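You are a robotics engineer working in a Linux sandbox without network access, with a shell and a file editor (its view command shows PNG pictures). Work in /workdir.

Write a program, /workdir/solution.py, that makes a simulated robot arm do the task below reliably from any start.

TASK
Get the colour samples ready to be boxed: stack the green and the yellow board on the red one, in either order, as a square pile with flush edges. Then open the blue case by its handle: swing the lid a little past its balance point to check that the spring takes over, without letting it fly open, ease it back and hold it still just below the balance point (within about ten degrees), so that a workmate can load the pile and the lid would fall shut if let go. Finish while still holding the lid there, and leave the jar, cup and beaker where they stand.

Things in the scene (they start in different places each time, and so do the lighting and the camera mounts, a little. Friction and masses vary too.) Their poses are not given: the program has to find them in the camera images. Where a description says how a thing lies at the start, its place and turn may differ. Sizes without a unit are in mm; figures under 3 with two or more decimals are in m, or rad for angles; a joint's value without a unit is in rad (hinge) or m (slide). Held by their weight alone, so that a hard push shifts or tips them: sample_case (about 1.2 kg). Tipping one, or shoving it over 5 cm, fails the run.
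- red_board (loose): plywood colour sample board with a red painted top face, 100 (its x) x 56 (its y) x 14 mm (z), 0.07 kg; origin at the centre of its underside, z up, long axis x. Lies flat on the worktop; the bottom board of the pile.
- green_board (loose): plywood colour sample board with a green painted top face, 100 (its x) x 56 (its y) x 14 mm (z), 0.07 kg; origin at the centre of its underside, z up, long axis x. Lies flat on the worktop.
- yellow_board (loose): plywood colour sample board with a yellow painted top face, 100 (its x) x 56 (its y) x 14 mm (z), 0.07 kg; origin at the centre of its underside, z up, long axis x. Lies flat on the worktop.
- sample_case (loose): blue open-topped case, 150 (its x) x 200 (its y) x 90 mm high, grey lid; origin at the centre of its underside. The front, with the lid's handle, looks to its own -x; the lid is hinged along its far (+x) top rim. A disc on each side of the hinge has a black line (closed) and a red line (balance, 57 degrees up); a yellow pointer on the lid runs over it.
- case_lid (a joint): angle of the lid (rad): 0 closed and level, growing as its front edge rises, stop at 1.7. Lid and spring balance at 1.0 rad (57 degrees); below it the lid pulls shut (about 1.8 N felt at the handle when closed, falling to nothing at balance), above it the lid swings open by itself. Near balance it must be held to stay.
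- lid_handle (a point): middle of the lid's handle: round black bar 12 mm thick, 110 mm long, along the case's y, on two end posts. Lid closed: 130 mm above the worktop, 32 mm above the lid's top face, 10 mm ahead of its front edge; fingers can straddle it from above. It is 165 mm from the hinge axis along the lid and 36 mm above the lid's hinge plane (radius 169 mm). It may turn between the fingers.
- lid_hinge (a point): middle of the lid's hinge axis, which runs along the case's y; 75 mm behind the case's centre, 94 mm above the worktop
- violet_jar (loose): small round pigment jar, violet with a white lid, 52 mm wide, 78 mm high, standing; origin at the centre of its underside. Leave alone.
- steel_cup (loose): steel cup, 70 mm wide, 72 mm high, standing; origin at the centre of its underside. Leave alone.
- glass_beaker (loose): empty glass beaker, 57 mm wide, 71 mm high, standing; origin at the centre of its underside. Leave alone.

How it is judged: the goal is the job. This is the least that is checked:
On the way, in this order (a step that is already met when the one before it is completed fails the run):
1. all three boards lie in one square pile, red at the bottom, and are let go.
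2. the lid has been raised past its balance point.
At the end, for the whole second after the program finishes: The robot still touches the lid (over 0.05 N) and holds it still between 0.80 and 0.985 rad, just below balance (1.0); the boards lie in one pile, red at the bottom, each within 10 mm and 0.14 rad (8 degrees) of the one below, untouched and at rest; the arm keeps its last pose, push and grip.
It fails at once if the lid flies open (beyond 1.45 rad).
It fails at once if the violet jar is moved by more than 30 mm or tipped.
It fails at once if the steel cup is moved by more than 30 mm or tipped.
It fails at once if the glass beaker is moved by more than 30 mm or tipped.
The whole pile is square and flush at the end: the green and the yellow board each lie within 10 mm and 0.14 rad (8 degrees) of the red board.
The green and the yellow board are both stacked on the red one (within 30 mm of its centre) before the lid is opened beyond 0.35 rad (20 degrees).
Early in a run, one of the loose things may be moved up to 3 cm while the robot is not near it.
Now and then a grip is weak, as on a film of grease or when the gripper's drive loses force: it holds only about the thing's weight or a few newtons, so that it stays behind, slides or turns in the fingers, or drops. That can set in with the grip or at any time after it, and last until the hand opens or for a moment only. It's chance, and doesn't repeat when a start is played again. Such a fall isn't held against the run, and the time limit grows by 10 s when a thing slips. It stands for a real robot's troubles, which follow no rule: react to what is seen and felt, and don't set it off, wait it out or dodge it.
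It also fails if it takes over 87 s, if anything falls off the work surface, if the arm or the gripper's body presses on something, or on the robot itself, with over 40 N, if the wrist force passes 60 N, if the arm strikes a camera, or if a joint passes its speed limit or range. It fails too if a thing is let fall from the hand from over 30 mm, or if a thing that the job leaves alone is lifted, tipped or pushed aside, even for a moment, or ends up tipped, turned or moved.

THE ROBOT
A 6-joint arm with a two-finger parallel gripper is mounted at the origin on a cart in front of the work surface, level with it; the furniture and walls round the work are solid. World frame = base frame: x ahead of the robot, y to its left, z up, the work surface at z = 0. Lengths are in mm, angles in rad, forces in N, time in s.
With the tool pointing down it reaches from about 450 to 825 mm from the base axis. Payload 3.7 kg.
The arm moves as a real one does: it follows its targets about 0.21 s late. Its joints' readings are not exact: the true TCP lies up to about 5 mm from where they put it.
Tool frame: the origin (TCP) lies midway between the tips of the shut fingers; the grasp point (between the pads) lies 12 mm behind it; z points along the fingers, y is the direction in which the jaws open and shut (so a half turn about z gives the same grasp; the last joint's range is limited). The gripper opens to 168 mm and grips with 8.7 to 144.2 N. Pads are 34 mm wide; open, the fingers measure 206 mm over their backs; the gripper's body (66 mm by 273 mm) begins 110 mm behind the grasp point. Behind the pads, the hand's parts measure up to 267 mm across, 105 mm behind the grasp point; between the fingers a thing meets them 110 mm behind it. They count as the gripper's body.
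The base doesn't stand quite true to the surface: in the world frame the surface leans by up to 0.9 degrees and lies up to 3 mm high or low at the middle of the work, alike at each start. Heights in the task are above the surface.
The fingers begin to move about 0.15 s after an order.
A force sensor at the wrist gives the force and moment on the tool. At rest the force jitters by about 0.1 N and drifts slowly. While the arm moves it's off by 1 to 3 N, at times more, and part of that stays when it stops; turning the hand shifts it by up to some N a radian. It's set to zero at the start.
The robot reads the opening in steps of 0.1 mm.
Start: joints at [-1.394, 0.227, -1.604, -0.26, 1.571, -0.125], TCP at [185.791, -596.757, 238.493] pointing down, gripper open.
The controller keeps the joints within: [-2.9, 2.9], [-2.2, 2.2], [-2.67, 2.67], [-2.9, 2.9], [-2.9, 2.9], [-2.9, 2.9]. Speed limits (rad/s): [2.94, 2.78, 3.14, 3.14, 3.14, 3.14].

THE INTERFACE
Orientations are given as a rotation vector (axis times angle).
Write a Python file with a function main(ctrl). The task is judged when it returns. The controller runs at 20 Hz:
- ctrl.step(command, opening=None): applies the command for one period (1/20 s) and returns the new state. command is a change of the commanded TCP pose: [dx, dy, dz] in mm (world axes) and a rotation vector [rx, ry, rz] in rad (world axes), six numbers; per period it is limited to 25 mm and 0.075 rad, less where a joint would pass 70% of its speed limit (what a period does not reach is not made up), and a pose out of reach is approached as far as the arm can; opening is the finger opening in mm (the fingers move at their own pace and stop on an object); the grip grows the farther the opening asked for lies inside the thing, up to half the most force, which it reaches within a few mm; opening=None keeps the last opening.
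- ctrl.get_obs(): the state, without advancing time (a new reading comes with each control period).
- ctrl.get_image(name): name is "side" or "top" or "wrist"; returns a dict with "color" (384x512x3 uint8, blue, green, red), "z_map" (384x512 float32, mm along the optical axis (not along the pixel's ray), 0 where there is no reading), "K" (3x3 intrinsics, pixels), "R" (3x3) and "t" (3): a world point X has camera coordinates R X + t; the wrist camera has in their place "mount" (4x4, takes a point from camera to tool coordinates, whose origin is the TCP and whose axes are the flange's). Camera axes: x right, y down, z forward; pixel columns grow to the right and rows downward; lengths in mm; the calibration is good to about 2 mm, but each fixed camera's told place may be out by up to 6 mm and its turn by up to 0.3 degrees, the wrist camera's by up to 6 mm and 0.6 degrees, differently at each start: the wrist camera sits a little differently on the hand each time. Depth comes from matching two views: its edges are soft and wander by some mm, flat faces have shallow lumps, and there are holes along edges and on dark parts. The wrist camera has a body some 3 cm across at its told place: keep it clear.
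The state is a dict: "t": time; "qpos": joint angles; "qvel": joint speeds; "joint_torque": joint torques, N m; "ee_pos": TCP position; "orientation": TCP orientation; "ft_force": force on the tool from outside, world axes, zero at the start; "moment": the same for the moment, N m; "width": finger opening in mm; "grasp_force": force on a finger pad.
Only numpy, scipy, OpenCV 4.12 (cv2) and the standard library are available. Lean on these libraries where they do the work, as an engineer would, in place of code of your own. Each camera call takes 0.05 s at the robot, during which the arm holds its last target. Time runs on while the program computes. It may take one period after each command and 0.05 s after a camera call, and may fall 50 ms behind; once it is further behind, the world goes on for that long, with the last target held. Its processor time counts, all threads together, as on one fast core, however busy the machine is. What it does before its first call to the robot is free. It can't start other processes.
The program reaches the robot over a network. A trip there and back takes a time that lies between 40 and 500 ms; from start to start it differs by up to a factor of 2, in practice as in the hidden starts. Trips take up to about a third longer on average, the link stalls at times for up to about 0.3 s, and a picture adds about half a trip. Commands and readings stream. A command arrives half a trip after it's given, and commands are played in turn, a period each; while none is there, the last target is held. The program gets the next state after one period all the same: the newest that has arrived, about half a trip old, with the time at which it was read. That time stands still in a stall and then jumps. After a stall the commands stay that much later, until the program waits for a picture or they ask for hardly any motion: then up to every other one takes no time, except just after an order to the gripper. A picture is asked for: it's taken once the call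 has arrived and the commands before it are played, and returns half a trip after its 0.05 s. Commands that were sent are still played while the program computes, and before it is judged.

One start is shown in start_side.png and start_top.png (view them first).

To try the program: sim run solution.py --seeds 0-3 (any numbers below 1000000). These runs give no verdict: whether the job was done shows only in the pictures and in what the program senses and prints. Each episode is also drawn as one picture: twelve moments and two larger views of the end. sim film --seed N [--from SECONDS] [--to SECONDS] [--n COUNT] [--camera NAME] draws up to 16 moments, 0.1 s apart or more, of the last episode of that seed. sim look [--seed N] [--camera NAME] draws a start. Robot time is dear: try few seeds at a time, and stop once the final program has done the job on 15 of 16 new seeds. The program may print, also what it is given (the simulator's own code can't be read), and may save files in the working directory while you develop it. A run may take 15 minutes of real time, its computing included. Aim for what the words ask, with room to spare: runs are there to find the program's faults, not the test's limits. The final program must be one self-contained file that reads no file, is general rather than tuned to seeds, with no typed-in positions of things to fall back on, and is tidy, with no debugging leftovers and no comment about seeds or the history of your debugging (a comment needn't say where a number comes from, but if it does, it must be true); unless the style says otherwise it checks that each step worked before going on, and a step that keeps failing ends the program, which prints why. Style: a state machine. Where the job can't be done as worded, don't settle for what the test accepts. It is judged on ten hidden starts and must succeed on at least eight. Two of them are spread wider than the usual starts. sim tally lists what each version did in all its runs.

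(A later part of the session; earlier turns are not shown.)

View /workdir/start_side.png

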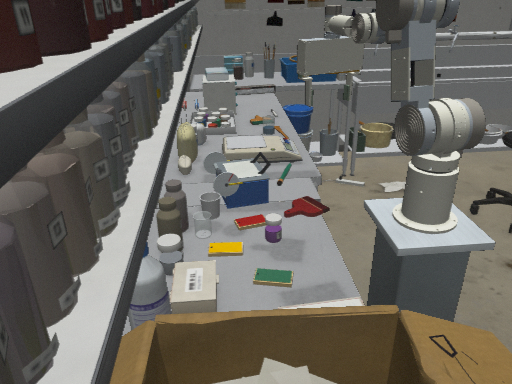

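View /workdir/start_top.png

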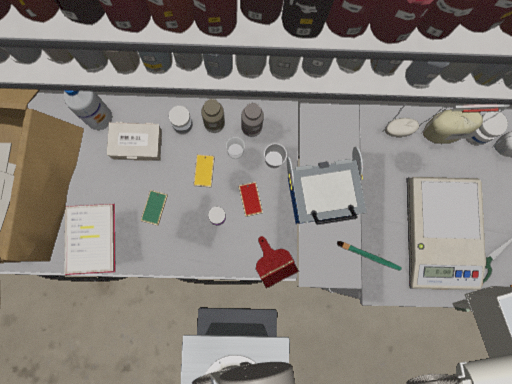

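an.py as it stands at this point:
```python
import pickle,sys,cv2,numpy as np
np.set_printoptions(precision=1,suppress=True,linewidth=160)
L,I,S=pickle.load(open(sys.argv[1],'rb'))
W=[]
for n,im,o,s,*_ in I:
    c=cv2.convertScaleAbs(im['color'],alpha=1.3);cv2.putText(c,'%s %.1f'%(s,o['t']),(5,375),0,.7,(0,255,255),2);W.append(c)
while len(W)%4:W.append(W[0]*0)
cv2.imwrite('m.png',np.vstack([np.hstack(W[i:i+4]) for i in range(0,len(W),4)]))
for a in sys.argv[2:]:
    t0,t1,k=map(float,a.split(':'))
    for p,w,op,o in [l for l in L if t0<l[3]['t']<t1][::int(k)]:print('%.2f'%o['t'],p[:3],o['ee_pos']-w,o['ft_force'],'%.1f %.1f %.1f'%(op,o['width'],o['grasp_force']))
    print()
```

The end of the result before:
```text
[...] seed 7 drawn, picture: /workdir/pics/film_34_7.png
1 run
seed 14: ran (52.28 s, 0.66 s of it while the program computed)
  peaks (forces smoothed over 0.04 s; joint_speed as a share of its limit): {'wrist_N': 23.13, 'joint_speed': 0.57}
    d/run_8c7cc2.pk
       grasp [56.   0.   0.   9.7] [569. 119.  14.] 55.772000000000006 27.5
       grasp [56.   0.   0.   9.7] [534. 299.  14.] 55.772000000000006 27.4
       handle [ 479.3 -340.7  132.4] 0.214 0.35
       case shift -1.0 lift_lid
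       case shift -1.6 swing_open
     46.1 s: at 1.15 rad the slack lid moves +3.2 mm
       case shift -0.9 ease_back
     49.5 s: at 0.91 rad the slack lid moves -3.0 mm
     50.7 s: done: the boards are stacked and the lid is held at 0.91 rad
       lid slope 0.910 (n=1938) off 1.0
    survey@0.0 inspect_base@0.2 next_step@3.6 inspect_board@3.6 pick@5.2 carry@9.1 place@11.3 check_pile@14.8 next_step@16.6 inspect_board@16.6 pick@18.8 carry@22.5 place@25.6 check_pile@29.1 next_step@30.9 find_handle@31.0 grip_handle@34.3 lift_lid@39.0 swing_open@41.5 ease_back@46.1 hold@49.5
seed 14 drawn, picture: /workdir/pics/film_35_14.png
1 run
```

```bash
cd /workdir; cat > pk.py <<'E'
import pickle,sys,numpy as np
np.set_printoptions(precision=1,suppress=True,linewidth=160)
L,I,S=pickle.load(open(sys.argv[1],'rb'))
F=np.array([np.linalg.norm(l[3]['ft_force']) for l in L]);i=F.argmax()
for p,w,op,o in L[i-14:i+22:2]:print('%.2f'%o['t'],p[:3],o['ee_pos']-w,o['ft_force'],'%.1f %.1f %.1f'%(op,o['width'],o['grasp_force']))
V=np.array([abs(l[3]['qvel']) for l in L]);i=V.max(1).argmax();print(L[i][3]['t'],V[i],L[i][0])
E
python3 pk.py d/run_8c7cc2.pk; python3 an.py d/run_8c7cc2.pk
```

View /workdir/m.png

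```text
13.30 [513.9   2.9  24.6] [ 0.6 -0.6  6. ] [ 0.1  0.1 -0.8] 55.2 55.8 25.5
13.41 [513.9   2.9  22.7] [ 0.8 -0.6  6.3] [-0.2  0.2 -1. ] 55.2 55.8 25.5
13.51 [513.9   2.9  21.1] [ 0.8 -0.6  6. ] [-0.3 -0.2 -0.6] 55.2 55.8 25.5
13.59 [513.9   2.9  20. ] [ 0.4 -0.6  5.2] [ 0.2  0.1 -1.1] 55.2 55.8 25.5
13.70 [513.9   2.9  19.6] [ 0.1 -0.5  3.5] [ 0.2 -0.1 -1.1] 55.2 55.8 25.5
13.79 [513.9   2.9  19.6] [ 0.1 -0.5  2.2] [-5.8  0.1 12.7] 55.2 55.8 25.2
13.91 [513.9   2.9  22.3] [ 1.2 -0.5 -0.5] [-6.8  0.3 20.6] 55.2 55.8 25.5
13.99 [513.9   2.9  22.3] [ 1.4 -0.6 -0.5] [-7.4  0.4 21.8] 55.2 55.8 25.5
14.10 [513.9   2.9  22.3] [ 1.3 -0.5 -0.5] [ 2.9 -0.4  5.8] 55.2 55.8 25.5
14.20 [513.9   2.9  22.3] [ 0.4 -0.4 -0.4] [ 0.3  0.1 -0.9] 55.2 55.8 25.4
14.28 [513.9   2.9  22.3] [ 0.1 -0.3 -0.2] [ 0.1  0.3 -1.2] 55.2 55.8 25.5
14.40 [513.9   2.9  22.3] [ 0.1 -0.3  0.2] [ 0.2  0.2 -1.1] 67.0 55.8 25.5
14.50 [513.9   2.9  22.3] [ 0.  -0.3  0.3] [ 0.2  0.3 -1.1] 67.0 55.8 25.5
14.61 [513.9   2.9  22.3] [ 0.  -0.3  0.4] [ 0.2  0.2 -1.1] 67.0 55.8 25.5
14.70 [513.9   2.9  22.3] [ 0.1 -0.3  0.4] [ 0.1  0.1 -0.2] 67.0 60.2 0.0
14.78 [513.9   2.9  22.3] [ 0.1 -0.3  0.5] [ 0.2  0.1 -0.2] 67.0 65.8 0.0
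14.91 [513.9   2.9  22.3] [ 0.1 -0.3  0.6] [ 0.3  0.2 -0.1] 67.0 66.9 0.0
15.00 [513.9   2.9  28. ] [ 0.1 -0.3 -5.2] [ 0.2  0.1 -0.2] 67.0 67.0 0.0
17.5083 [0.7 0.3 0.4 0.1 0.  1.8] [511.9 233.6 100.   -0.5   0. ]
```

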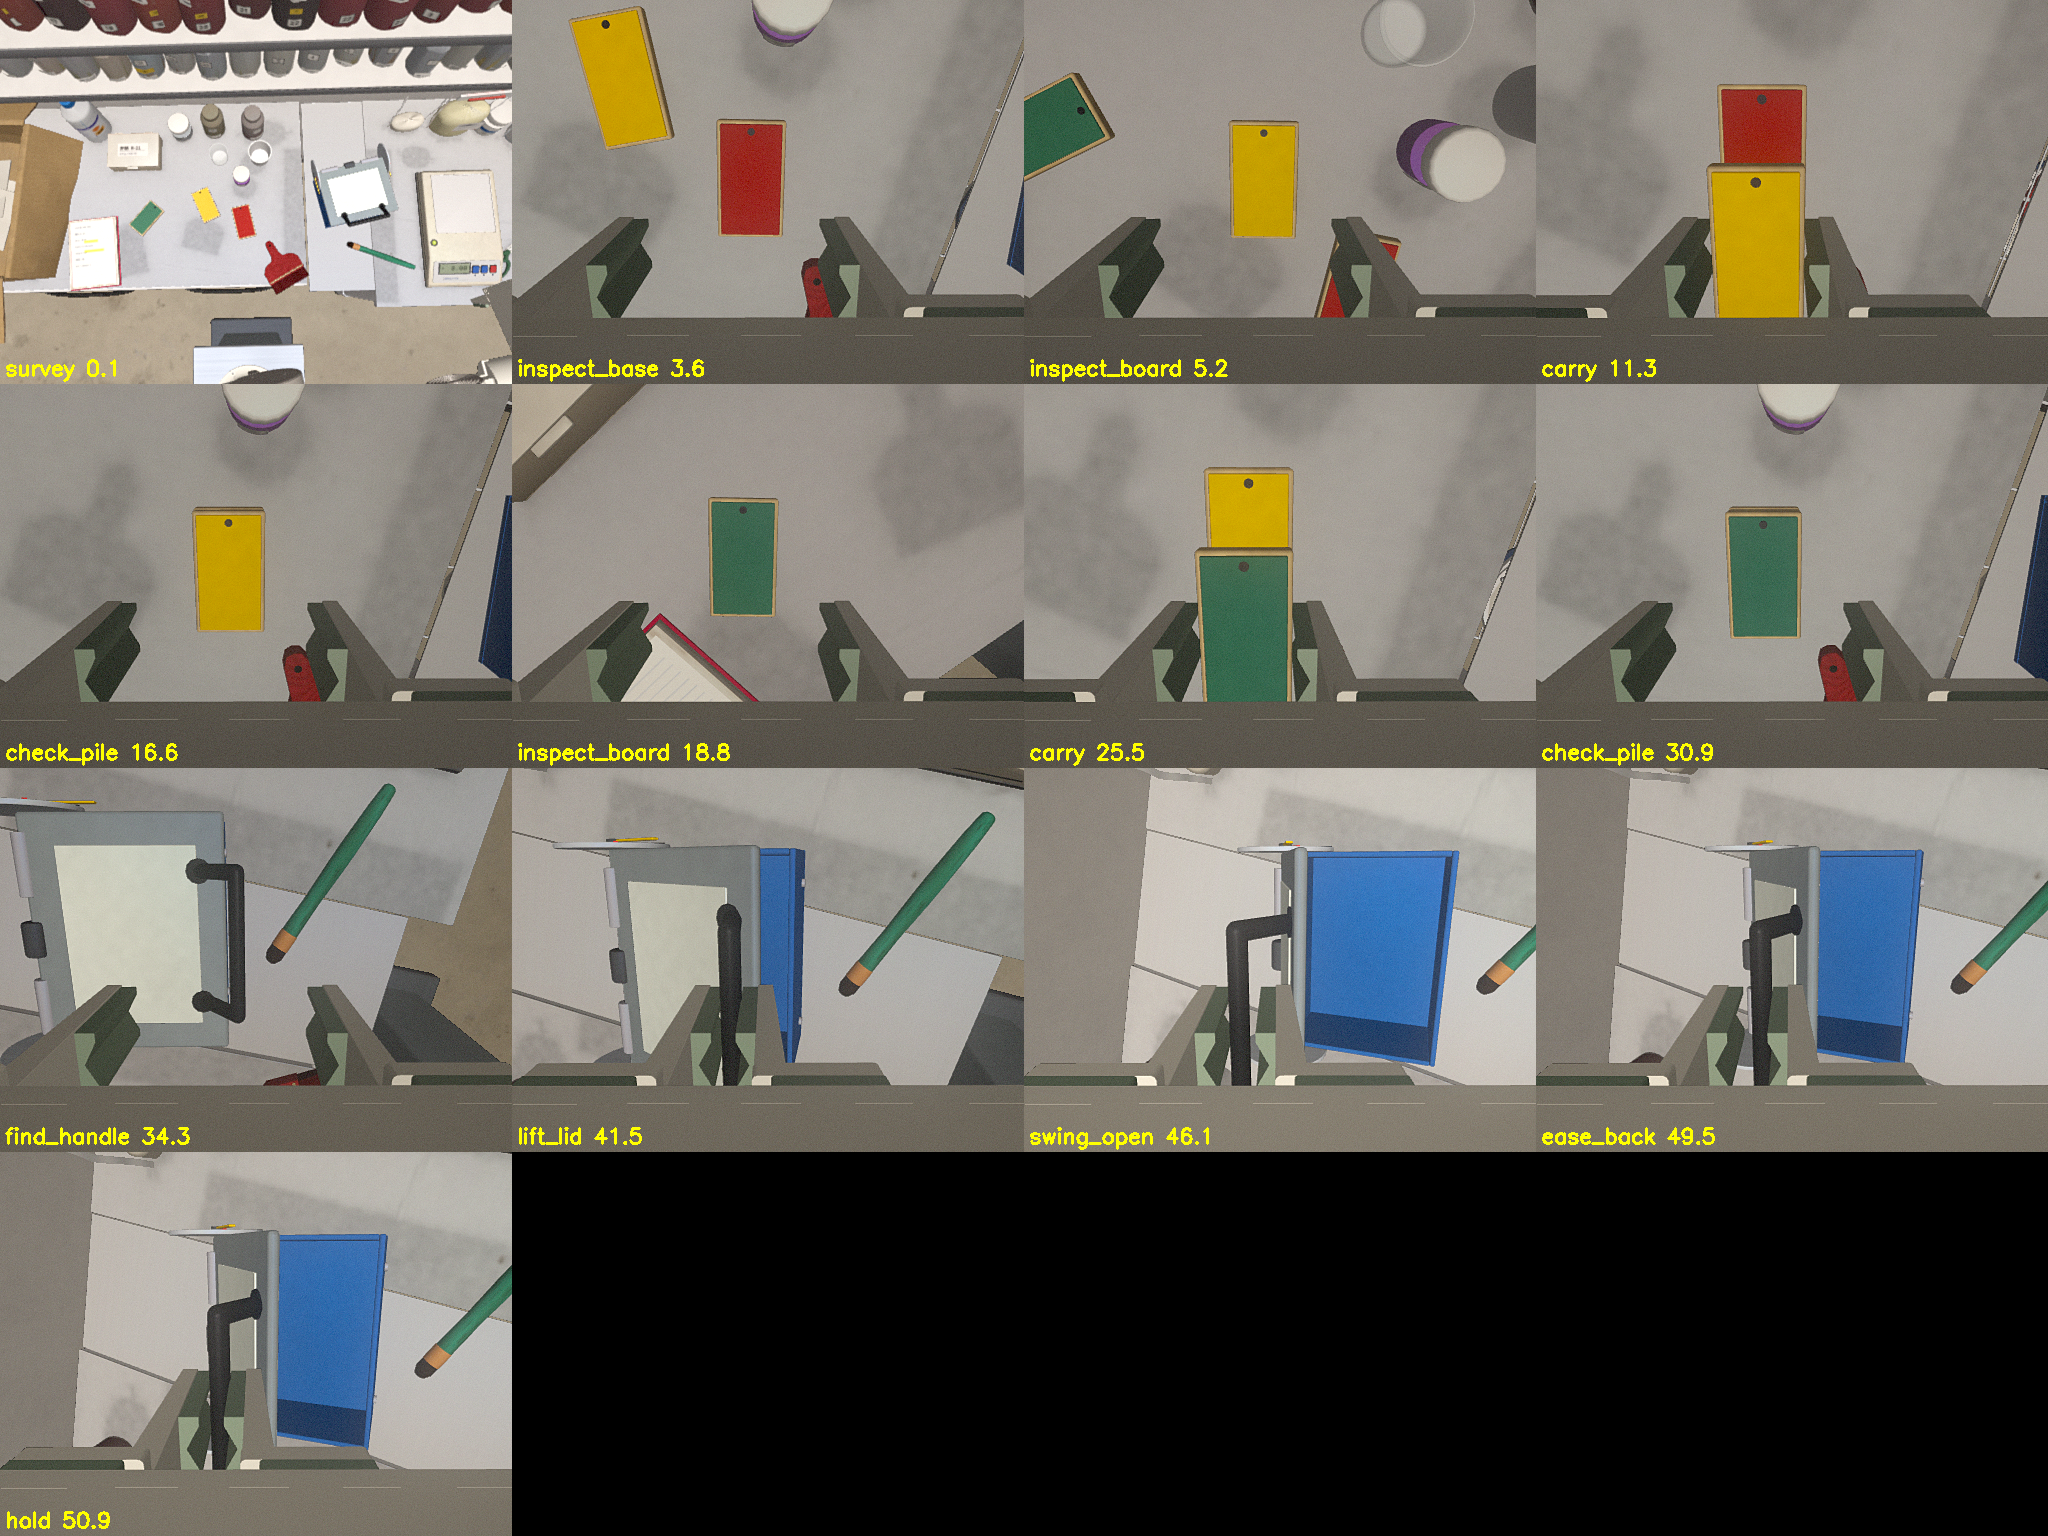

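```bash
cd /workdir; python3 an.py d/run_8c7cc2.pk 9:13.3:4 | cut -c1-100; sed -n '/^class Job/,$p' solution.py; sed -n 1,62p solution.py; awk 'length>120' solution.py
```

```text
9.04 [568.9 119.3   4.6] [ 0.1 -0.6  0.6] [ 0.3 -0.   0.3] 55.2 55.8 27.5
9.24 [568.9 119.3   9.9] [ 0.1 -0.5 -4.8] [0.3 0.  0.3] 55.2 55.8 27.5
9.40 [568.9 119.3  33.3] [ -0.6  -0.3 -28. ] [-0.1  0.  -2.4] 55.2 55.8 27.5
9.64 [568.9 119.3  38.6] [ -0.2  -0.2 -12.7] [ 0.3  0.2 -0.3] 55.2 55.8 27.5
9.83 [560.7 109.1  38.6] [ 9.1 10.1 -0.9] [ 0.4  0.  -0.7] 55.2 55.8 27.5
10.03 [532.3  73.6  38.6] [33.7 42.1  0. ] [ 1.2  1.4 -1.6] 55.2 55.8 27.5
10.22 [498.   31.   38.6] [49.6 62.5 -0.1] [ 0.8  2.1 -1.2] 55.2 55.8 27.5
10.43 [473.5   0.4  38.6] [42.9 52.3  0.8] [ 0.2 -0.7 -1. ] 55.2 55.8 27.5
10.63 [469.7  -4.4  38.6] [16.4 18.3  1.1] [-1.1 -0.7 -0.4] 55.2 55.8 27.5
10.84 [469.7  -4.4  38.6] [3.  1.5 1.1] [-0.1 -0.3 -0.9] 55.2 55.8 27.5
11.04 [469.7  -4.4  38.6] [ 0.4  0.7 -0. ] [ 0.2  0.4 -0.9] 55.2 55.8 27.5
11.47 [469.7  -4.4  38.6] [ 0.1 -0.3  0.5] [ 0.2  0.2 -1.3] 55.2 55.8 27.5
11.70 [479.2  -2.8  38.6] [-9.5 -2.   0.5] [ 0.1  0.2 -1.1] 55.2 55.8 27.5
11.90 [504.3   1.3  38.6] [-30.   -6.1   1.3] [-1.1  0.2 -0.8] 55.2 55.9 7.6
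12.10 [513.9   2.9  37.5] [-19.8  -4.3   1.9] [-0.2  0.  -1. ] 55.2 55.8 25.5
12.31 [513.9   2.9  31.6] [-3.7 -1.2  6.5] [1.5 0.5 0.2] 55.2 55.8 25.5
12.51 [513.9   2.9  31.6] [-1.3 -0.6  1.6] [ 0.5 -0.1 -1.4] 55.2 55.8 25.5
12.70 [513.9   2.9  31.6] [-0.3 -0.6  0.7] [ 0.3  0.2 -0.8] 55.2 55.8 25.5
12.89 [513.9   2.9  31.2] [ 0.2 -0.5  1.3] [ 0.1  0.4 -0.8] 55.2 55.8 25.5
13.08 [513.9   2.9  28.5] [ 0.1 -0.5  3.7] [-0.   0.3 -1. ] 55.2 55.8 25.5

class Job:
    """Each state is a method that does one step, checks it and returns the next state."""

    def __init__(self, ctrl):
        self.ctrl = ctrl
        self.arm = self.park = self.shelf = None
        self.map = HeightMap()
        self.mount_error = None
        self.boards = {}            # last known poses
        self.homes = {}             # where the boards first lay: free places to put them back
        self.pile = ["red"]         # from the bottom up
        self.current = None         # the board being dealt with
        self.grasp = self.set_down_pose = None
        self.handle = None          # its pose with the lid shut
        self.lid_angle = self.lid_roll = 0.0
        self.slid = self.followed = 0.0     # the case's slide still to be allowed for, and allowed for
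        self.spring_seen = False
        self.tries = Counter()

    def run(self):
        state = self.survey
        while state is not None:
            state = state()

    def retry(self, why, state):
        """Go on with `state`, unless this has gone wrong too often."""
        self.tries[why] += 1
        if self.tries[why] >= MAX_TRIES:
            raise Failure(f"{why} ({MAX_TRIES} times)")
        self.say(f"{why}; trying again")
        return state

    def say(self, text):
        print(f"{self.ctrl.get_obs()['t']:5.1f} s: {text}")

    # ---- looking and travelling

    def tool_view(self, image):
        shift = 0.0 if self.mount_error is None else self.mount_error
        return View(image, image["mount"][:3, :3], image["mount"][:3, 3] - shift)

    def bench_view(self, image):
        rotation, position = self.arm.frame()
        mount = image["mount"]
        return View(image, rotation.as_matrix() @ mount[:3, :3],
                    position + rotation.apply(mount[:3, 3] - self.mount_error))

    def look_over(self, board):
        """Hover over a board with the hand empty and take a picture.

        The picture also renews the bench's height and the map; the first one corrects the camera's mount.
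        """
        arm = self.arm
        pose = self.within_reach(np.r_[board.centre[:2] - 15 * heading(board.yaw), LOOK_HEIGHT, board.yaw, 0])
        pose[2] = max(LOOK_HEIGHT, self.map.safe_height(pose, pose, LOOK_OPENING))
        self.travel(self.off_shelf(pose), LOOK_OPENING)
        arm.settle()
        arm.set_jaws(LOOK_OPENING)
        image = arm.picture("wrist")
        if self.mount_error is None:
            self.mount_error = mount_error(self.tool_view(image), arm.obs["width"])
            if self.mount_error is None:
                return None
        arm.raise_bench(worktop_height(self.bench_view(image), board.centre[:2]))
        view = self.bench_view(image)
        self.map_view(view)
        return view

    def map_view(self, view, held=None):
        """Enter in the map what a wrist view shows, other than the hand and the board it holds."""
        hand, xy, z = self.arm.measured(), view.points[..., :2], view.points[..., 2]
        local = (xy - hand[:2]) @ rot2(hand[3])
        own = (z > hand[2] - 10) & (np.abs(local[..., 0]) < 45) & (
            (np.abs(local[..., 1]) < self.arm.opening / 2 + FINGER_THICK + 5) | (z > hand[2] + BODY_FROM - 20))
        if held is not None:
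            own |= (z > hand[2] - 10 - sag(held)) & (box_distance((xy - held.centre[:2]) @ rot2(held.yaw), BOARD / 2) < 5)
        self.map.update(view.points[view.valid & ~grow(own & view.valid, 7)], noise=6)

    @staticmethod
    def within_reach(pose):
        return np.r_[pose[:2] * max(1.0, NEAREST_REACH / np.hypot(*pose[:2])), pose[2:]]

    def off_shelf(self, pose):
        """The pose, drawn back as far as needed if the hand would be up by the shelf."""
        front, underside = self.shelf
        if pose[2] + BODY_TO < underside - 10:
            return pose
        return np.r_[min(pose[0], front - np.hypot(*BODY_HALF) - SHELF_MARGIN), pose[1:]]

    def travel(self, goal, opening):
        """Up, across and down with the hand empty, changing the opening on the way across."""
        arm = self.arm
        span = max(opening, arm.opening)
        height = max(goal[2], LOOK_HEIGHT)
        for _ in range(2):
            start = self.off_shelf(np.r_[arm.pose[:2], max(height, arm.pose[2]), arm.pose[3:]])
            end = self.off_shelf(np.r_[goal[:2], height, goal[3:]])
            if np.linalg.norm(end[:2] - start[:2]) > 40:
                height = max(height, self.map.safe_height(start, end, span))
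        start[2], end[2] = max(start[2], height), height
        arm.move_z(max(arm.pose[2], LOOK_HEIGHT))
        arm.move(self.off_shelf(start))
        arm.opening = opening
        arm.move(self.off_shelf(end))
        arm.move(np.r_[arm.pose[:2], goal[2:]])
        arm.move(goal)

    def pressing(self, limit):
        """A test for the force on the tool having changed by more than `limit` from now."""
        zero = self.arm.force()
        return lambda: np.linalg.norm(self.arm.force() - zero) > limit

    def descend(self, z, holding=False):
        """Go down to height z, the last bit slowly.

        False, with the push taken off, if something is met or what is held slips out.
        """
        arm, met = self.arm, self.pressing(9.0)

        def stop():
            return met() or (holding and arm.empty())

        fast = holding or arm.move_z(z + 8, 150.0, stop)
        if fast and arm.move_z(z, 14.0, stop) and not arm.wait(0.45, stop):
            return True
        arm.send(np.r_[arm.pose[:2], min(arm.measured()[2] + 0.5, arm.pose[2] + 20), arm.pose[3:]])
        return False

    # ---- states: finding things

    def survey(self):
        """Find the bench, the shelf, the loose boards and the case from above, the arm out of the way."""
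        if self.arm is None:
            image = self.ctrl.get_image("top")
            self.arm = Arm(self.ctrl, *find_bench(View(image, image["R"].T, -image["R"].T @ image["t"])))
            self.park = np.r_[self.arm.pose[:4], 0]
        else:
            self.travel(self.park, LOOK_OPENING)
            self.arm.settle()
            image = self.arm.picture("top")
        back = self.arm.rotation.inv()
        view = View(image, back.as_matrix() @ image["R"].T, back.apply(-image["R"].T @ image["t"] - self.arm.origin))
        self.shelf = find_shelf(view)
        self.map.update(view.points[view.valid & (view.points[..., 0] > 330)], noise=20)
        self.handle = spot_case(view)
        if self.handle is None:
            return self.retry("the shut case is not to be seen", self.survey)
        self.map.mark_case(self.handle)
        spotted = {name: spot_board(view, name) for name in PAINT_HSV}
        for name, board in spotted.items():
            if board is None and name not in self.boards:
                return self.retry(f"the {name} board is not to be seen", self.survey)
            if board is not None and (name not in self.pile or len(self.pile) == 1):
                self.boards[name] = board
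        return self.inspect_base if len(self.pile) == 1 and spotted["red"] is not None else self.next_step

    def inspect_base(self):
        """Look at the red board and what stands round it."""
        view = self.look_over(self.boards["red"])
        if view is None:
            return self.retry("the finger pads are not to be seen", self.inspect_base)
        board = measure_board(view, "red")
        if board is None:
            return self.retry("the red board is not where it was seen", self.survey)
        self.boards["red"] = board
        return self.next_step

    def next_step(self):
        loose = [name for name in PAINT_HSV if name not in self.pile]
        if not loose:
            return self.find_handle
        if self.current not in loose:
            base = self.boards["red"].centre
            self.current = min(loose, key=lambda name: np.linalg.norm(self.boards[name].centre - base))
        return self.inspect_board

    # ---- states: stacking

    def next_layer(self):
        """Where the next board belongs: on top of the pile, midway between the boards in it."""
        base, top = self.boards["red"], self.boards[self.pile[-1]]
        return Board(np.r_[(base.centre[:2] + top.centre[:2]) / 2, top.centre[2] + THICK],
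                     base.yaw + wrap_half(top.yaw - base.yaw) / 2, UP)

    @staticmethod
    def paint_shows(view, names, top):
        """Whether paint of the named boards is in sight, though they should be covered by `top`."""
        around = view.valid & (np.linalg.norm(view.points[..., :2] - top.centre[:2], axis=-1) < 65)
        around &= view.points[..., 2] > THICK - 4
        return any(shrink(view.paint(name) & around, 1).sum() > 150 for name in names)

    def inspect_board(self):
        """Look at the current board: it is either flush on the pile or has to be picked up."""
        name, expected = self.current, self.boards[self.current]
        view = self.look_over(expected)
        board = measure_board(view, name)
        if board is None:
            return self.retry(f"the {name} board is not where it was expected", self.survey)
        self.boards[name] = board
        self.homes.setdefault(name, board)
        layer = self.next_layer()
        shift, turn = mismatch(board, layer)
        if (shift < FLUSH_MM and turn < FLUSH_RAD and abs(board.centre[2] - layer.centre[2]) < 5
                and not self.paint_shows(view, self.pile, board)):
            self.say(f"the {name} board lies on the pile, {shift:.1f} mm and {np.degrees(turn):.1f} degrees off")
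            self.pile.append(name)
            return self.next_step
        if mismatch(board, expected)[0] > 45:
            return self.retry(f"the {name} board lies off to one side", self.inspect_board)
        return self.pick

    def plan_grasp(self, board, layer):
        """The grasp that leaves the hand most room at both ends, with the jaws on level edges."""
        obstacles = self.map.obstacles(without=board)
        end_turn = -np.pi / 2 if board.yaw + layer.yaw > -0.6 else np.pi / 2
        best, best_score = None, -np.inf
        for span, turn, shifts in ((BOARD[1], 0.0, (0, -10, 10, -20, 20)), (BOARD[0], end_turn, (0, -9, 9))):
            slope = board.normal[:2] @ rot2(board.yaw + turn)
            for shift in shifts:
                for overlap in (9.5, 6.5):
                    grasp = Grasp(span, turn, shift, overlap + shift * slope[0] + abs(slope[1]) * span / 2)
                    poses = hand_pose(board, grasp), hand_pose(layer, grasp._replace(bite=overlap))
                    room = min(self.map.room(obstacles, pose, span + JAW_PLAY) for pose in poses)
                    score = min(room, 7) + overlap - 0.12 * abs(shift) - 40 * abs(slope[1]) - (2 if turn else 0)
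                    if room > -1 and score > best_score:
                        best, best_score = grasp, score
        return best

    def pick(self):
        arm, board = self.arm, self.boards[self.current]
        self.grasp = grasp = self.plan_grasp(board, self.next_layer())
        if grasp is None:
            return self.retry(f"there is no room to grip the {self.current} board", self.inspect_board)
        pose = hand_pose(board, grasp)
        arm.opening = grasp.span + JAW_PLAY
        height = min(max(self.map.safe_height(arm.pose, pose, LOOK_OPENING), pose[2] + 50), arm.pose[2])
        arm.move(np.r_[pose[:2], height, pose[3:]])
        arm.settle(1.8)
        arm.set_jaws(grasp.span + JAW_PLAY)
        if not self.descend(pose[2]):
            return self.retry(f"the fingers met something by the {self.current} board", self.inspect_board)
        arm.settle(1.5)
        if not arm.grip(grasp.span, BOARD_SQUEEZE):
            arm.set_jaws(grasp.span + JAW_PLAY)
            return self.retry(f"the grip on the {self.current} board missed", self.inspect_board)
        self.map.remove(board)
        return self.carry

    def carry_to(self, goal):
        """Carry the board low, round tall things rather than over them; False if it slips out."""
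        arm, start, grasp = self.arm, self.arm.pose, self.grasp
        load = (BOARD[::-1] if grasp.turn else BOARD) / 2 + [abs(grasp.shift), 0]
        side = rot2(np.pi / 2) @ (goal[:2] - start[:2]) / max(np.linalg.norm(goal[:2] - start[:2]), 1)
        routes = []
        for detour in (0, 50, -50, 100, -100, 150, -150):
            via = (start + goal) / 2 + np.r_[detour * side, 0, 0, 0]
            if detour and not NEAREST_REACH < via[0] < self.shelf[0] - 100:
                continue
            legs = [via, goal] if detour else [goal]
            height = max(self.map.safe_height(a, b, grasp.span, load) for a, b in zip([start] + legs, legs))
            height = max(height + sag(self.boards[self.current]), goal[2], start[2])
            routes.append((height + 0.2 * abs(detour), height, legs))
            if height < goal[2] + 15:
                break
        _, height, legs = min(routes, key=lambda route: route[0])
        return (arm.move_z(height, 120.0, arm.empty) and not arm.wait(0.15, arm.empty)
                and all(arm.move(np.r_[leg[:2], height, leg[3:]], 200.0, arm.empty) for leg in legs))

    def viewing_poses(self, top):
        """Poses within reach from which the top of the pile shows beyond or beside the held board."""
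        yaw = top.yaw + self.grasp.turn
        over = top.centre[:2] + self.grasp.shift * heading(yaw)
        height = top.centre[2] + 24 + sag(self.boards[self.current])
        for offset in ((45, 0), (0, 68), (85, 0), (0, -75)):
< truncated 46 characters >r - rot2(yaw) @ offset, height, yaw, 0])
            ahead, aside = (over - pose[:2]) @ rot2(yaw)
            if ahead > 35 or abs(aside) > 45:
                yield pose

    def carry(self):
        """Bring the board close to the pile, where the camera sees both."""
        arm, name = self.arm, self.pile[-1]
        top = self.boards[name]
        for pose in list(self.viewing_poses(top)):
            if not self.carry_to(pose):
                return self.recover_slip
            arm.settle()
            view = self.bench_view(arm.picture("wrist"))
            held, seen = measure_board(view, self.current), measure_board(view, name, near=top)
            if arm.empty():
                return self.recover_slip
            if held is not None and seen is not None:
                self.boards[self.current], self.boards[name] = held, seen
                return self.line_up(view, held)
        return self.retry("the held board and the pile are not both to be seen", self.put_back)

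    def line_up(self, view, held):
        """Check the pile and the room round it, and work out where the hand has to let go."""
        top, layer, hand = self.boards[self.pile[-1]], self.next_layer(), self.arm.measured()
        shift, turn = mismatch(top, self.boards["red"])
        if shift > KNOCKED_MM or turn > KNOCKED_RAD or self.paint_shows(view, self.pile[:-1], top):
            return self.retry("the pile is out of square", self.put_back)

        middle = held.centre - held.normal * THICK / 2
        lowest = held.centre[2] - THICK * held.normal[2] - sag(held)
        turn = wrap_half(layer.yaw - held.yaw)
        pose = np.r_[layer.centre[:2] - rot2(turn) @ (middle[:2] - hand[:2]),
                     hand[2] + top.centre[2] - lowest, hand[3] + turn, 0]

        self.map_view(view, held)
        if self.map.room(self.map.obstacles(without=top), pose, self.grasp.span + JAW_PLAY) < -3:
            return self.retry("there is no room for the hand at the pile", self.put_back)
        self.set_down_pose = pose
        return self.place

    def set_down(self, pose):
        """Lower the held board and let go; False if it slips out on the way there."""
        arm = self.arm
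        if not self.carry_to(np.r_[pose[:2], max(arm.pose[2], pose[2] + 12), pose[3:]]):
            return False
        arm.move_z(pose[2] + 12, 150.0, arm.empty)
        arm.settle(1.8)
        if not arm.empty():
            self.descend(pose[2], holding=True)
        if arm.empty():
            return False
        arm.settle(1.2)
        arm.set_jaws(self.grasp.span + JAW_PLAY)
        return True

    def place(self):
        if not self.set_down(self.set_down_pose):
            return self.recover_slip
        self.boards[self.current] = self.next_layer()
        return self.check_pile

    def check_pile(self):
        state = self.inspect_board()
        return self.retry(f"the {self.current} board is not flush", state) if state == self.pick else state

    def put_back(self):
        """Return the held board to its first place, then take a fresh look at the pile."""
        home = self.homes[self.current]
        pose = hand_pose(home, self.grasp._replace(bite=8.5 - sag(self.boards[self.current])))
        if not self.set_down(pose):
            return self.recover_slip
        self.boards[self.current] = home
        if len(self.pile) == 1:
            return self.survey
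        self.current = self.pile.pop()
        return self.inspect_board

    def recover_slip(self):
        """The board has left the fingers: look for it under the hand."""
        hand = self.arm.measured()
        self.arm.opening = self.grasp.span + JAW_PLAY
        self.boards[self.current] = Board(np.r_[hand[:2], THICK], wrap_half(hand[3] - self.grasp.turn), UP)
        return self.retry(f"the {self.current} board slipped", self.inspect_board)

    # ---- states: the lid

    def find_handle(self):
        arm, rough = self.arm, self.handle
        yaw = rough.yaw - np.pi / 2
        pose = np.r_[rough.centre[:2] - 25 * heading(yaw), rough.centre[2] + 60, yaw, 0]
        self.travel(self.off_shelf(self.within_reach(pose)), LOOK_OPENING)
        arm.settle()
        handle = measure_handle(self.bench_view(arm.picture("wrist")), rough)
        if handle is None:
            return self.retry("the handle is not where it was seen", self.survey)
        self.handle = handle
        if np.linalg.norm(handle.centre - rough.centre) > 20:
            return self.retry("the case has moved", self.find_handle)
        self.lid_angle, self.lid_roll = 0.0, self.choose_roll()
        return self.grip_handle

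    def lid_hold(self, angle, final_roll):
        """The hand's roll and the bar's depth between the fingers at this lid angle.

        The hand leans back as the lid rises: its body then stays clear of the shelf, and the jaws
        come to stand across the bar's path, so that it cannot get away. As the bar turns it rolls
        down the front pad; the hand must allow for that, or it drags the case along.
        """
        roll = final_roll * min(angle / BELOW_BALANCE[-1], 1.0)
        return roll, BAR_DEPTH - BAR_ROLL * (angle + roll)

    def lid_pose(self, angle, final_roll=None):
        """The hand pose that holds the bar at this lid angle."""
        roll, depth = self.lid_hold(angle, self.lid_roll if final_roll is None else final_roll)
        ahead, up = rot2(angle) @ BAR_FROM_HINGE - BAR_FROM_HINGE
        back = depth * np.sin(roll) - ahead
        tips = self.handle.centre + np.r_[back * heading(self.handle.yaw), up - depth * np.cos(roll)]
        return np.r_[tips, self.handle.yaw - np.pi / 2, roll]

    def choose_roll(self):
        """The least lean that keeps the hand's body off the shelf over the whole swing."""
        corners = [(x, y, -z) for x in (-BODY_HALF[0], BODY_HALF[0]) for y in (-BODY_HALF[1], BODY_HALF[1])
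                   for z in (BODY_FROM, BODY_TO)]
        for roll in np.arange(0.35, 1.01, 0.05):
            poses = [self.lid_pose(angle, roll) for angle in np.linspace(0.3, PAST_BALANCE[-1], 8)]
            reach = max((pose[0] + tool_rotation(pose).apply(corners)[:, 0]).max() for pose in poses)
            if reach < self.shelf[0] - SHELF_MARGIN:
                return roll
        raise Failure("the case stands too near the shelf to open it")

    def grip_handle(self):
        arm, pose = self.arm, self.lid_pose(0.0)
        arm.opening = BAR_THICK + 24
        arm.move(pose + [0, 0, 40, 0, 0])
        arm.settle(1.8)
        arm.set_jaws(BAR_THICK + 24)
        if self.descend(pose[2]):
            arm.settle(1.2)
            if arm.grip(BAR_THICK, BAR_SQUEEZE):
                return self.lift_lid
        return self.retry("the grip on the handle missed", self.leave_handle)

    def leave_handle(self):
        """Back off from the shut lid for a new start."""
        arm = self.arm
        arm.set_jaws(BAR_THICK + 24)
        arm.move(self.off_shelf(np.r_[arm.pose[:2], max(arm.pose[2], self.handle.centre[2] + 60), arm.pose[3:]]))
        return self.find_handle

    def swing_to(self, angle, speed):
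        """Lead the bar along its arc; False if it slips out of the grip or the lid resists."""
        arm, start = self.arm, self.lid_angle
        jammed, gripped = self.pressing(12.0), arm.opening < BAR_THICK

        def path(s):
            self.lid_angle = start + s * (angle - start)
            return self.lid_pose(self.lid_angle)

        def stop():
            return jammed() or (gripped and arm.empty())

        if not arm.follow(path, 0.4 + abs(angle - start) / speed, stop):
            return False
        arm.settle(3.0)
        return not stop()

    def follow_case(self):
        """Allow for the case having slid, keeping the lid's angle."""
        self.say(f"the case has slid {self.slid:+.0f} mm")
        centre = self.handle.centre + np.r_[self.slid * heading(self.handle.yaw), 0]
        self.handle = self.handle._replace(centre=centre)
        self.slid, self.followed = 0.0, self.followed + self.slid
        self.lid_roll = max(self.lid_roll, self.choose_roll())
        self.arm.move(self.lid_pose(self.lid_angle), speed=30.0)
        self.arm.settle()

    def restart_lid(self):
        """Lower the lid, if it is still between the fingers, and start afresh."""
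        self.spring_seen = False
        if self.arm.grip(BAR_THICK, BAR_SQUEEZE) and not self.swing_to(0.0, 0.35):
            if self.lid_angle > CAGE_ANGLE and not self.arm.empty():
                raise Failure("the lid is jammed")
        return self.leave_handle

    def lift_lid(self):
        """Raise the lid by the grip's friction until the jaws cage the bar."""
        if not self.swing_to(CAGE_ANGLE, 0.3):
            return self.retry("the handle slipped out", self.restart_lid)
        shift = case_shift(self.bench_view(self.arm.picture("wrist")), self.handle)
        if shift is None or abs(shift) > 2 * CASE_STILL:
            return self.retry("the handle slid in the fingers and dragged the case", self.restart_lid)
        self.slid, self.followed = shift, 0.0
        return self.swing_open

    def try_lid_at(self, angle, speed):
        """Bring the caged lid to an angle, give it slack and see which way it goes by itself.

        Returns the bar's travel from the middle of the jaws (positive: opening), or None on a mishap.
        """
        arm = self.arm
        arm.opening = BAR_THICK + CAGE_PLAY
        arm.wait(0.2)
        if not self.swing_to(angle, speed):
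            return None
        for _ in range(3):
            arm.set_jaws(BAR_THICK + TEST_PLAY)
            arm.wait(0.6)
            image = arm.picture("wrist")
            offset = bar_offset(self.tool_view(image), self.lid_hold(angle, self.lid_roll)[1])
            shift = case_shift(self.bench_view(image), self.handle)
            if shift is not None:
                self.slid = shift
            if offset is None or abs(self.followed + self.slid) > MOST_SLIDE:
                return None
            if abs(self.slid) < CASE_STILL:
                self.say(f"at {angle:.2f} rad the slack lid moves {-offset:+.1f} mm")
                return -offset
            self.follow_case()
        return None

    def swing_open(self):
        """Swing past balance, and a little farther if the spring is not seen to take over."""
        for angle in PAST_BALANCE:
            travel = self.try_lid_at(angle, 0.3)
            if travel is None:
                return self.retry("the lid did not follow the hand", self.restart_lid)
            if travel > TEST_PLAY / 3:
                self.spring_seen = True
                break
        return self.ease_back

    def ease_back(self):
        """Come back below balance and check that the lid now pulls shut."""
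        for angle in BELOW_BALANCE:
            travel = self.try_lid_at(angle, 0.2)
            if travel is None:
                return self.retry("the lid did not follow the hand", self.restart_lid)
            if travel < -TEST_PLAY / 3:
                return self.hold
        self.arm.grip(BAR_THICK, BAR_SQUEEZE)
        raise Failure("the lid is held, but was not seen to pull shut")

    def hold(self):
        arm = self.arm
        if not arm.grip(BAR_THICK, BAR_SQUEEZE) or arm.wait(0.6, arm.empty):
            return self.retry("the handle is not between the fingers", self.restart_lid)
        if not self.spring_seen:
            raise Failure("the lid is held below balance, but the spring was not seen to take over beyond it")
        self.say(f"done: the boards are stacked and the lid is held at {self.lid_angle:.2f} rad")
        return None


def main(ctrl):
    try:
        Job(ctrl).run()
    except Failure as why:
        print(f"stopped: {why}")
"""Stack the green and yellow boards on the red one, then hold the case's lid just below balance.

A state machine (class Job) on top of a small motion layer (Arm) and the camera routines.
All work is done in the bench frame: the world frame turned and lifted so that the worktop is
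z = 0. A hand pose is [x, y, z, yaw, roll]: the TCP, the heading of the tool's x axis, and the
tool's turn about that axis away from pointing straight down. Units: mm, rad, N, s.
"""
from collections import Counter, namedtuple

import cv2
import numpy as np
from scipy.optimize import least_squares
from scipy.spatial.transform import Rotation

cv2.setNumThreads(1)

PERIOD = 0.05
MAX_TRIES = 5
UP = np.array([0.0, 0.0, 1.0])

# Boards
BOARD = np.array([100.0, 56.0])
PAINT = np.array([94.0, 50.0])      # the painted face, inside its plywood rim
THICK = 14.0
PAINT_HSV = {"red": (0, 9, 110), "green": (72, 20, 75), "yellow": (25, 7, 170)}  # hue, +-, least S
FLUSH_MM, FLUSH_RAD = 4.0, 0.05     # a board set down farther off is set down again
KNOCKED_MM, KNOCKED_RAD = 5.5, 0.07  # a pile found farther out of square is rebuilt

# Case
LID_SIZE, LID_TOP = np.array([150.0, 200.0]), 98.0
CASE_DEPTH, CASE_HEIGHT = 150.0, 90.0
BAR_THICK, BAR_LENGTH = 12.0, 110.0
BAR_AHEAD, BAR_ABOVE_LID = 90.0, 32.0       # of the case's centre; of the lid's top face
BAR_FROM_HINGE = np.array([165.0, 36.0])    # along the lid, above the hinge plane
DISC_TOP = 141.0
MOST_SLIDE = 24.0                           # the hand follows a sliding case no farther than this
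CASE_STILL = 6.0                            # a measured shift below this is within the camera's error
PAST_BALANCE = (1.15, 1.22)                 # lid angles at which the spring is tried
BELOW_BALANCE = (0.905, 0.86)               # lid angles at which it is held

# Hand
PAD_HALF, FINGER_THICK = 17.0, 19.0
PAD_END = np.array([15.3, 0.0, -63.5])      # front edge of the pads' pale rear faces, tool frame
BODY_HALF, BODY_FROM, BODY_TO = np.array([33.0, 137.0]), 117.0, 265.0
LOOK_OPENING, LOOK_HEIGHT = 104.0, 100.0
JAW_PLAY = 11.0                             # opening beyond a board's size on the way in and out
BOARD_SQUEEZE, BAR_SQUEEZE = 0.8, 0.55      # light grips, which give way before anything is forced
BAR_DEPTH = 24.0                            # bar's axis behind the fingertips, lid shut
BAR_ROLL = 7.0                              # mm per rad allowed for its rolling down the pad
CAGE_ANGLE = 0.47                           # lid angle from which the jaws stand in the bar's way
CAGE_PLAY = 1.5                             # slack that lets the bar turn freely between the jaws
TEST_PLAY = 6.5                             # slack given to the bar to see which way the lid pulls
NEAREST_REACH = 425.0
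SHELF_MARGIN = 28.0

Board = namedtuple("Board", "centre yaw normal")    # centre of the top face
Grasp = namedtuple("Grasp", "span turn shift bite")  # see hand_pose
Handle = namedtuple("Handle", "centre yaw")         # yaw: heading of the case's x axis


class Failure(Exception):
    """The job cannot go on."""
            own |= (z > hand[2] - 10 - sag(held)) & (box_distance((xy - held.centre[:2]) @ rot2(held.yaw), BOARD / 2) < 5)
```

```bash
cd /workdir; python3 - <<'E'
s=open('solution.py').read()
def rep(a,b):
    global s
    assert s.count(a)==1,a
    s=s.replace(a,b)
def between(a,b,new):
    global s
    i=s.index(a);j=s.index(b,i);s=s[:i]+new+s[j:]
rep("BAR_SQUEEZE = 0.8, 0.55","BAR_SQUEEZE = 0.7, 0.55")
rep('''            own |= (z > hand[2] - 10 - sag(held)) & (box_distance((xy - held.centre[:2]) @ rot2(held.yaw), BOARD / 2) < 5)
''','''            on_board = box_distance((xy - held.centre[:2]) @ rot2(held.yaw), BOARD / 2) < 5
            own |= on_board & (z > hand[2] - 10 - sag(held))
''')
between("        arm, met = self.arm, self.pressing(9.0)","        arm.send(np.r_[arm.pose[:2], min(",'''        arm, struck, touched = self.arm, self.pressing(9.0), self.pressing(6.0)

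        def stop():
            return touched() or (holding and arm.empty())

        if holding or arm.move_z(z + 8, 150.0, struck):
            if arm.move_z(z, 14.0, stop) and not arm.wait(0.45, stop):
                return True
''')
between("    def line_up(","    def check_pile",'''    def line_up(self, view, held):
        """Check the pile and the room round it before the board goes on."""
        top = self.boards[self.pile[-1]]
        shift, turn = mismatch(top, self.boards["red"])
        if shift > KNOCKED_MM or turn > KNOCKED_RAD or self.paint_shows(view, self.pile[:-1], top):
            return self.retry("the pile is out of square", self.put_back)
        self.map_view(view, held)
        self.set_down_pose = self.pose_to_lay(held, self.next_layer())
        if self.map.room(self.map.obstacles(without=top), self.set_down_pose, self.grasp.span + JAW_PLAY) < -3:
            return self.retry("there is no room for the hand at the pile", self.put_back)
        return self.place

    def pose_to_lay(self, held, place):
        """The hand pose that has the held board square over its place, its lowest corner just clear."""
        hand = self.arm.measured()
        middle = held.centre - held.normal * THICK / 2
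        lowest = held.centre[2] - THICK * held.normal[2] - sag(held)
        turn = wrap_half(place.yaw - held.yaw)
        return np.r_[place.centre[:2] - rot2(turn) @ (middle[:2] - hand[:2]),
                     hand[2] + place.centre[2] - THICK - lowest + 0.3, hand[3] + turn, 0]

    def set_down(self, pose, place):
        """Lay the held board in its place and let go; False if it slips out on the way there.

        It may slide in the fingers at any time, so it is measured once more before the last few mm.
        """
        arm = self.arm
        if not self.carry_to(np.r_[pose[:2], max(arm.pose[2], pose[2] + 12), pose[3:]]):
            return False
        arm.move_z(pose[2] + 12, 150.0, arm.empty)
        arm.settle(1.8)
        held = measure_board(self.bench_view(arm.picture("wrist")), self.current)
        if arm.empty():
            return False
        if held is not None:
            pose = self.pose_to_lay(held, place)
            arm.move(np.r_[pose[:2], max(arm.pose[2], pose[2]), pose[3:]])
        self.descend(pose[2], holding=True)
        if arm.empty():
            return False
        arm.settle(1.2)
        arm.set_jaws(self.grasp.span + JAW_PLAY)
        self.boards[self.current] = place
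        return True

    def place(self):
        return self.check_pile if self.set_down(self.set_down_pose, self.next_layer()) else self.recover_slip

''')
rep('''        if not self.set_down(pose):
            return self.recover_slip
        self.boards[self.current] = home
''','''        if not self.set_down(pose, home):
            return self.recover_slip
''')
rep('''self.handle)
        if shift is None or abs(shift) > 2 * CASE_STILL:''','''self.handle) or 0.0
        if abs(shift) > 2 * CASE_STILL:''')
rep('''            if offset is None or abs(self.followed + self.slid) > MOST_SLIDE:
                return None
''','''            if abs(self.followed + self.slid) > MOST_SLIDE:
                return None
            if offset is None:
                self.say("the bar is not to be seen between the fingers")
                return 0.0 if arm.grip(BAR_THICK, BAR_SQUEEZE) else None
''')
rep('''        Returns the bar's travel from the middle of the jaws (positive: opening), or None on a mishap.
''','''        Returns the bar's travel from the middle of the jaws (positive: opening; zero if the bar is
        felt but not seen), or None on a mishap.
''')
open('solution.py','w').write(s)
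E
sim run solution.py --seeds 100-107 | grep -v printed:
```

```text
seed 100: ran (49.88 s, 0.63 s of it while the program computed)
  peaks (forces smoothed over 0.04 s; joint_speed as a share of its limit): {'wrist_N': 3.83, 'joint_speed': 0.3}
     16.6 s: the green board lies on the pile, 0.7 mm and 0.1 degrees off
     29.5 s: the yellow board lies on the pile, 0.9 mm and 0.1 degrees off
     44.0 s: at 1.15 rad the slack lid moves +3.0 mm
     47.3 s: at 0.91 rad the slack lid moves -3.2 mm
     48.5 s: done: the boards are stacked and the lid is held at 0.91 rad
seed 101: ran (55.84 s, 0.62 s of it while the program computed)
  peaks (forces smoothed over 0.04 s; joint_speed as a share of its limit): {'wrist_N': 4.79, 'joint_speed': 0.42}
     17.2 s: the yellow board lies on the pile, 0.3 mm and 0.3 degrees off
     34.9 s: the green board lies on the pile, 0.8 mm and 0.0 degrees off
     49.7 s: at 1.15 rad the slack lid moves +3.0 mm
     53.1 s: at 0.91 rad the slack lid moves -3.5 mm
     54.4 s: done: the boards are stacked and the lid is held at 0.91 rad
seed 102: ran (53.46 s, 0.62 s of it while the program computed)
  peaks (forces smoothed over 0.04 s; joint_speed as a share of its limit): {'wrist_N': 5.01, 'joint_speed': 0.47}
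     17.8 s: the green board lies on the pile, 0.8 mm and 0.1 degrees off
     31.6 s: the yellow board lies on the pile, 0.5 mm and 0.0 degrees off
     47.2 s: at 1.15 rad the slack lid moves +2.8 mm
     50.8 s: at 0.91 rad the slack lid moves -3.5 mm
     52.0 s: done: the boards are stacked and the lid is held at 0.91 rad
seed 103: ran (69.9 s, 1.3 s of it while the program computed)
  peaks (forces smoothed over 0.04 s; joint_speed as a share of its limit): {'wrist_N': 4.5, 'joint_speed': 0.42}
     10.8 s: the yellow board slipped; trying again
     27.4 s: the yellow board lies on the pile, 0.5 mm and 0.2 degrees off
     42.2 s: the green board lies on the pile, 0.5 mm and 0.2 degrees off
     45.5 s: the handle is not where it was seen; trying again
     51.4 s: the handle is not where it was seen; trying again
     57.1 s: the handle is not where it was seen; trying again
     62.8 s: the handle is not where it was seen; trying again
    stopped: the handle is not where it was seen (5 times)
seed 104: ran (51.63 s, 0.6 s of it while the program computed)
  peaks (forces smoothed over 0.04 s; joint_speed as a share of its limit): {'wrist_N': 5.11, 'joint_speed': 0.45}
     16.8 s: the green board lies on the pile, 0.5 mm and 0.1 degrees off
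     30.4 s: the yellow board lies on the pile, 0.7 mm and 0.1 degrees off
     45.7 s: at 1.15 rad the slack lid moves +2.8 mm
     49.0 s: at 0.91 rad the slack lid moves -3.5 mm
     50.2 s: done: the boards are stacked and the lid is held at 0.91 rad
seed 105: ran (52.21 s, 0.53 s of it while the program computed)
  peaks (forces smoothed over 0.04 s; joint_speed as a share of its limit): {'wrist_N': 5.06, 'joint_speed': 0.3}
     17.8 s: the yellow board lies on the pile, 0.2 mm and 0.1 degrees off
     30.6 s: the green board lies on the pile, 0.3 mm and 0.2 degrees off
     34.0 s: the case has moved; trying again
     46.1 s: at 1.15 rad the slack lid moves +3.2 mm
     49.5 s: at 0.91 rad the slack lid moves -3.0 mm
     50.8 s: done: the boards are stacked and the lid is held at 0.91 rad
seed 106: ran (57.7 s, 1.31 s of it while the program computed)
  peaks (forces smoothed over 0.04 s; joint_speed as a share of its limit): {'wrist_N': 3.6, 'joint_speed': 0.42}
     17.0 s: the yellow board lies on the pile, 0.5 mm and 0.1 degrees off
     30.6 s: the green board lies on the pile, 0.2 mm and 0.1 degrees off
     34.4 s: the handle is not where it was seen; trying again
     39.9 s: the handle is not where it was seen; trying again
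     45.5 s: the handle is not where it was seen; trying again
     50.8 s: the handle is not where it was seen; trying again
    stopped: the handle is not where it was seen (5 times)
seed 107: ran (55.38 s, 0.73 s of it while the program computed)
  peaks (forces smoothed over 0.04 s; joint_speed as a share of its limit): {'wrist_N': 4.18, 'joint_speed': 0.37}
     19.8 s: the green board lies on the pile, 0.5 mm and 0.2 degrees off
     34.9 s: the yellow board lies on the pile, 0.1 mm and 0.2 degrees off
     49.3 s: at 1.15 rad the slack lid moves +3.2 mm
     52.7 s: at 0.91 rad the slack lid moves -3.0 mm
     54.0 s: done: the boards are stacked and the lid is held at 0.91 rad
seed 100 drawn, picture: /workdir/pics/film_43_100.png
seed 101 drawn, picture: /workdir/pics/film_43_101.png
seed 102 drawn, picture: /workdir/pics/film_43_102.png
seed 103 drawn, picture: /workdir/pics/film_43_103.png
seed 104 drawn, picture: /workdir/pics/film_43_104.png
seed 105 drawn, picture: /workdir/pics/film_43_105.png
seed 106 drawn, picture: /workdir/pics/film_43_106.png
seed 107 drawn, picture: /workdir/pics/film_43_107.png
8 run
```

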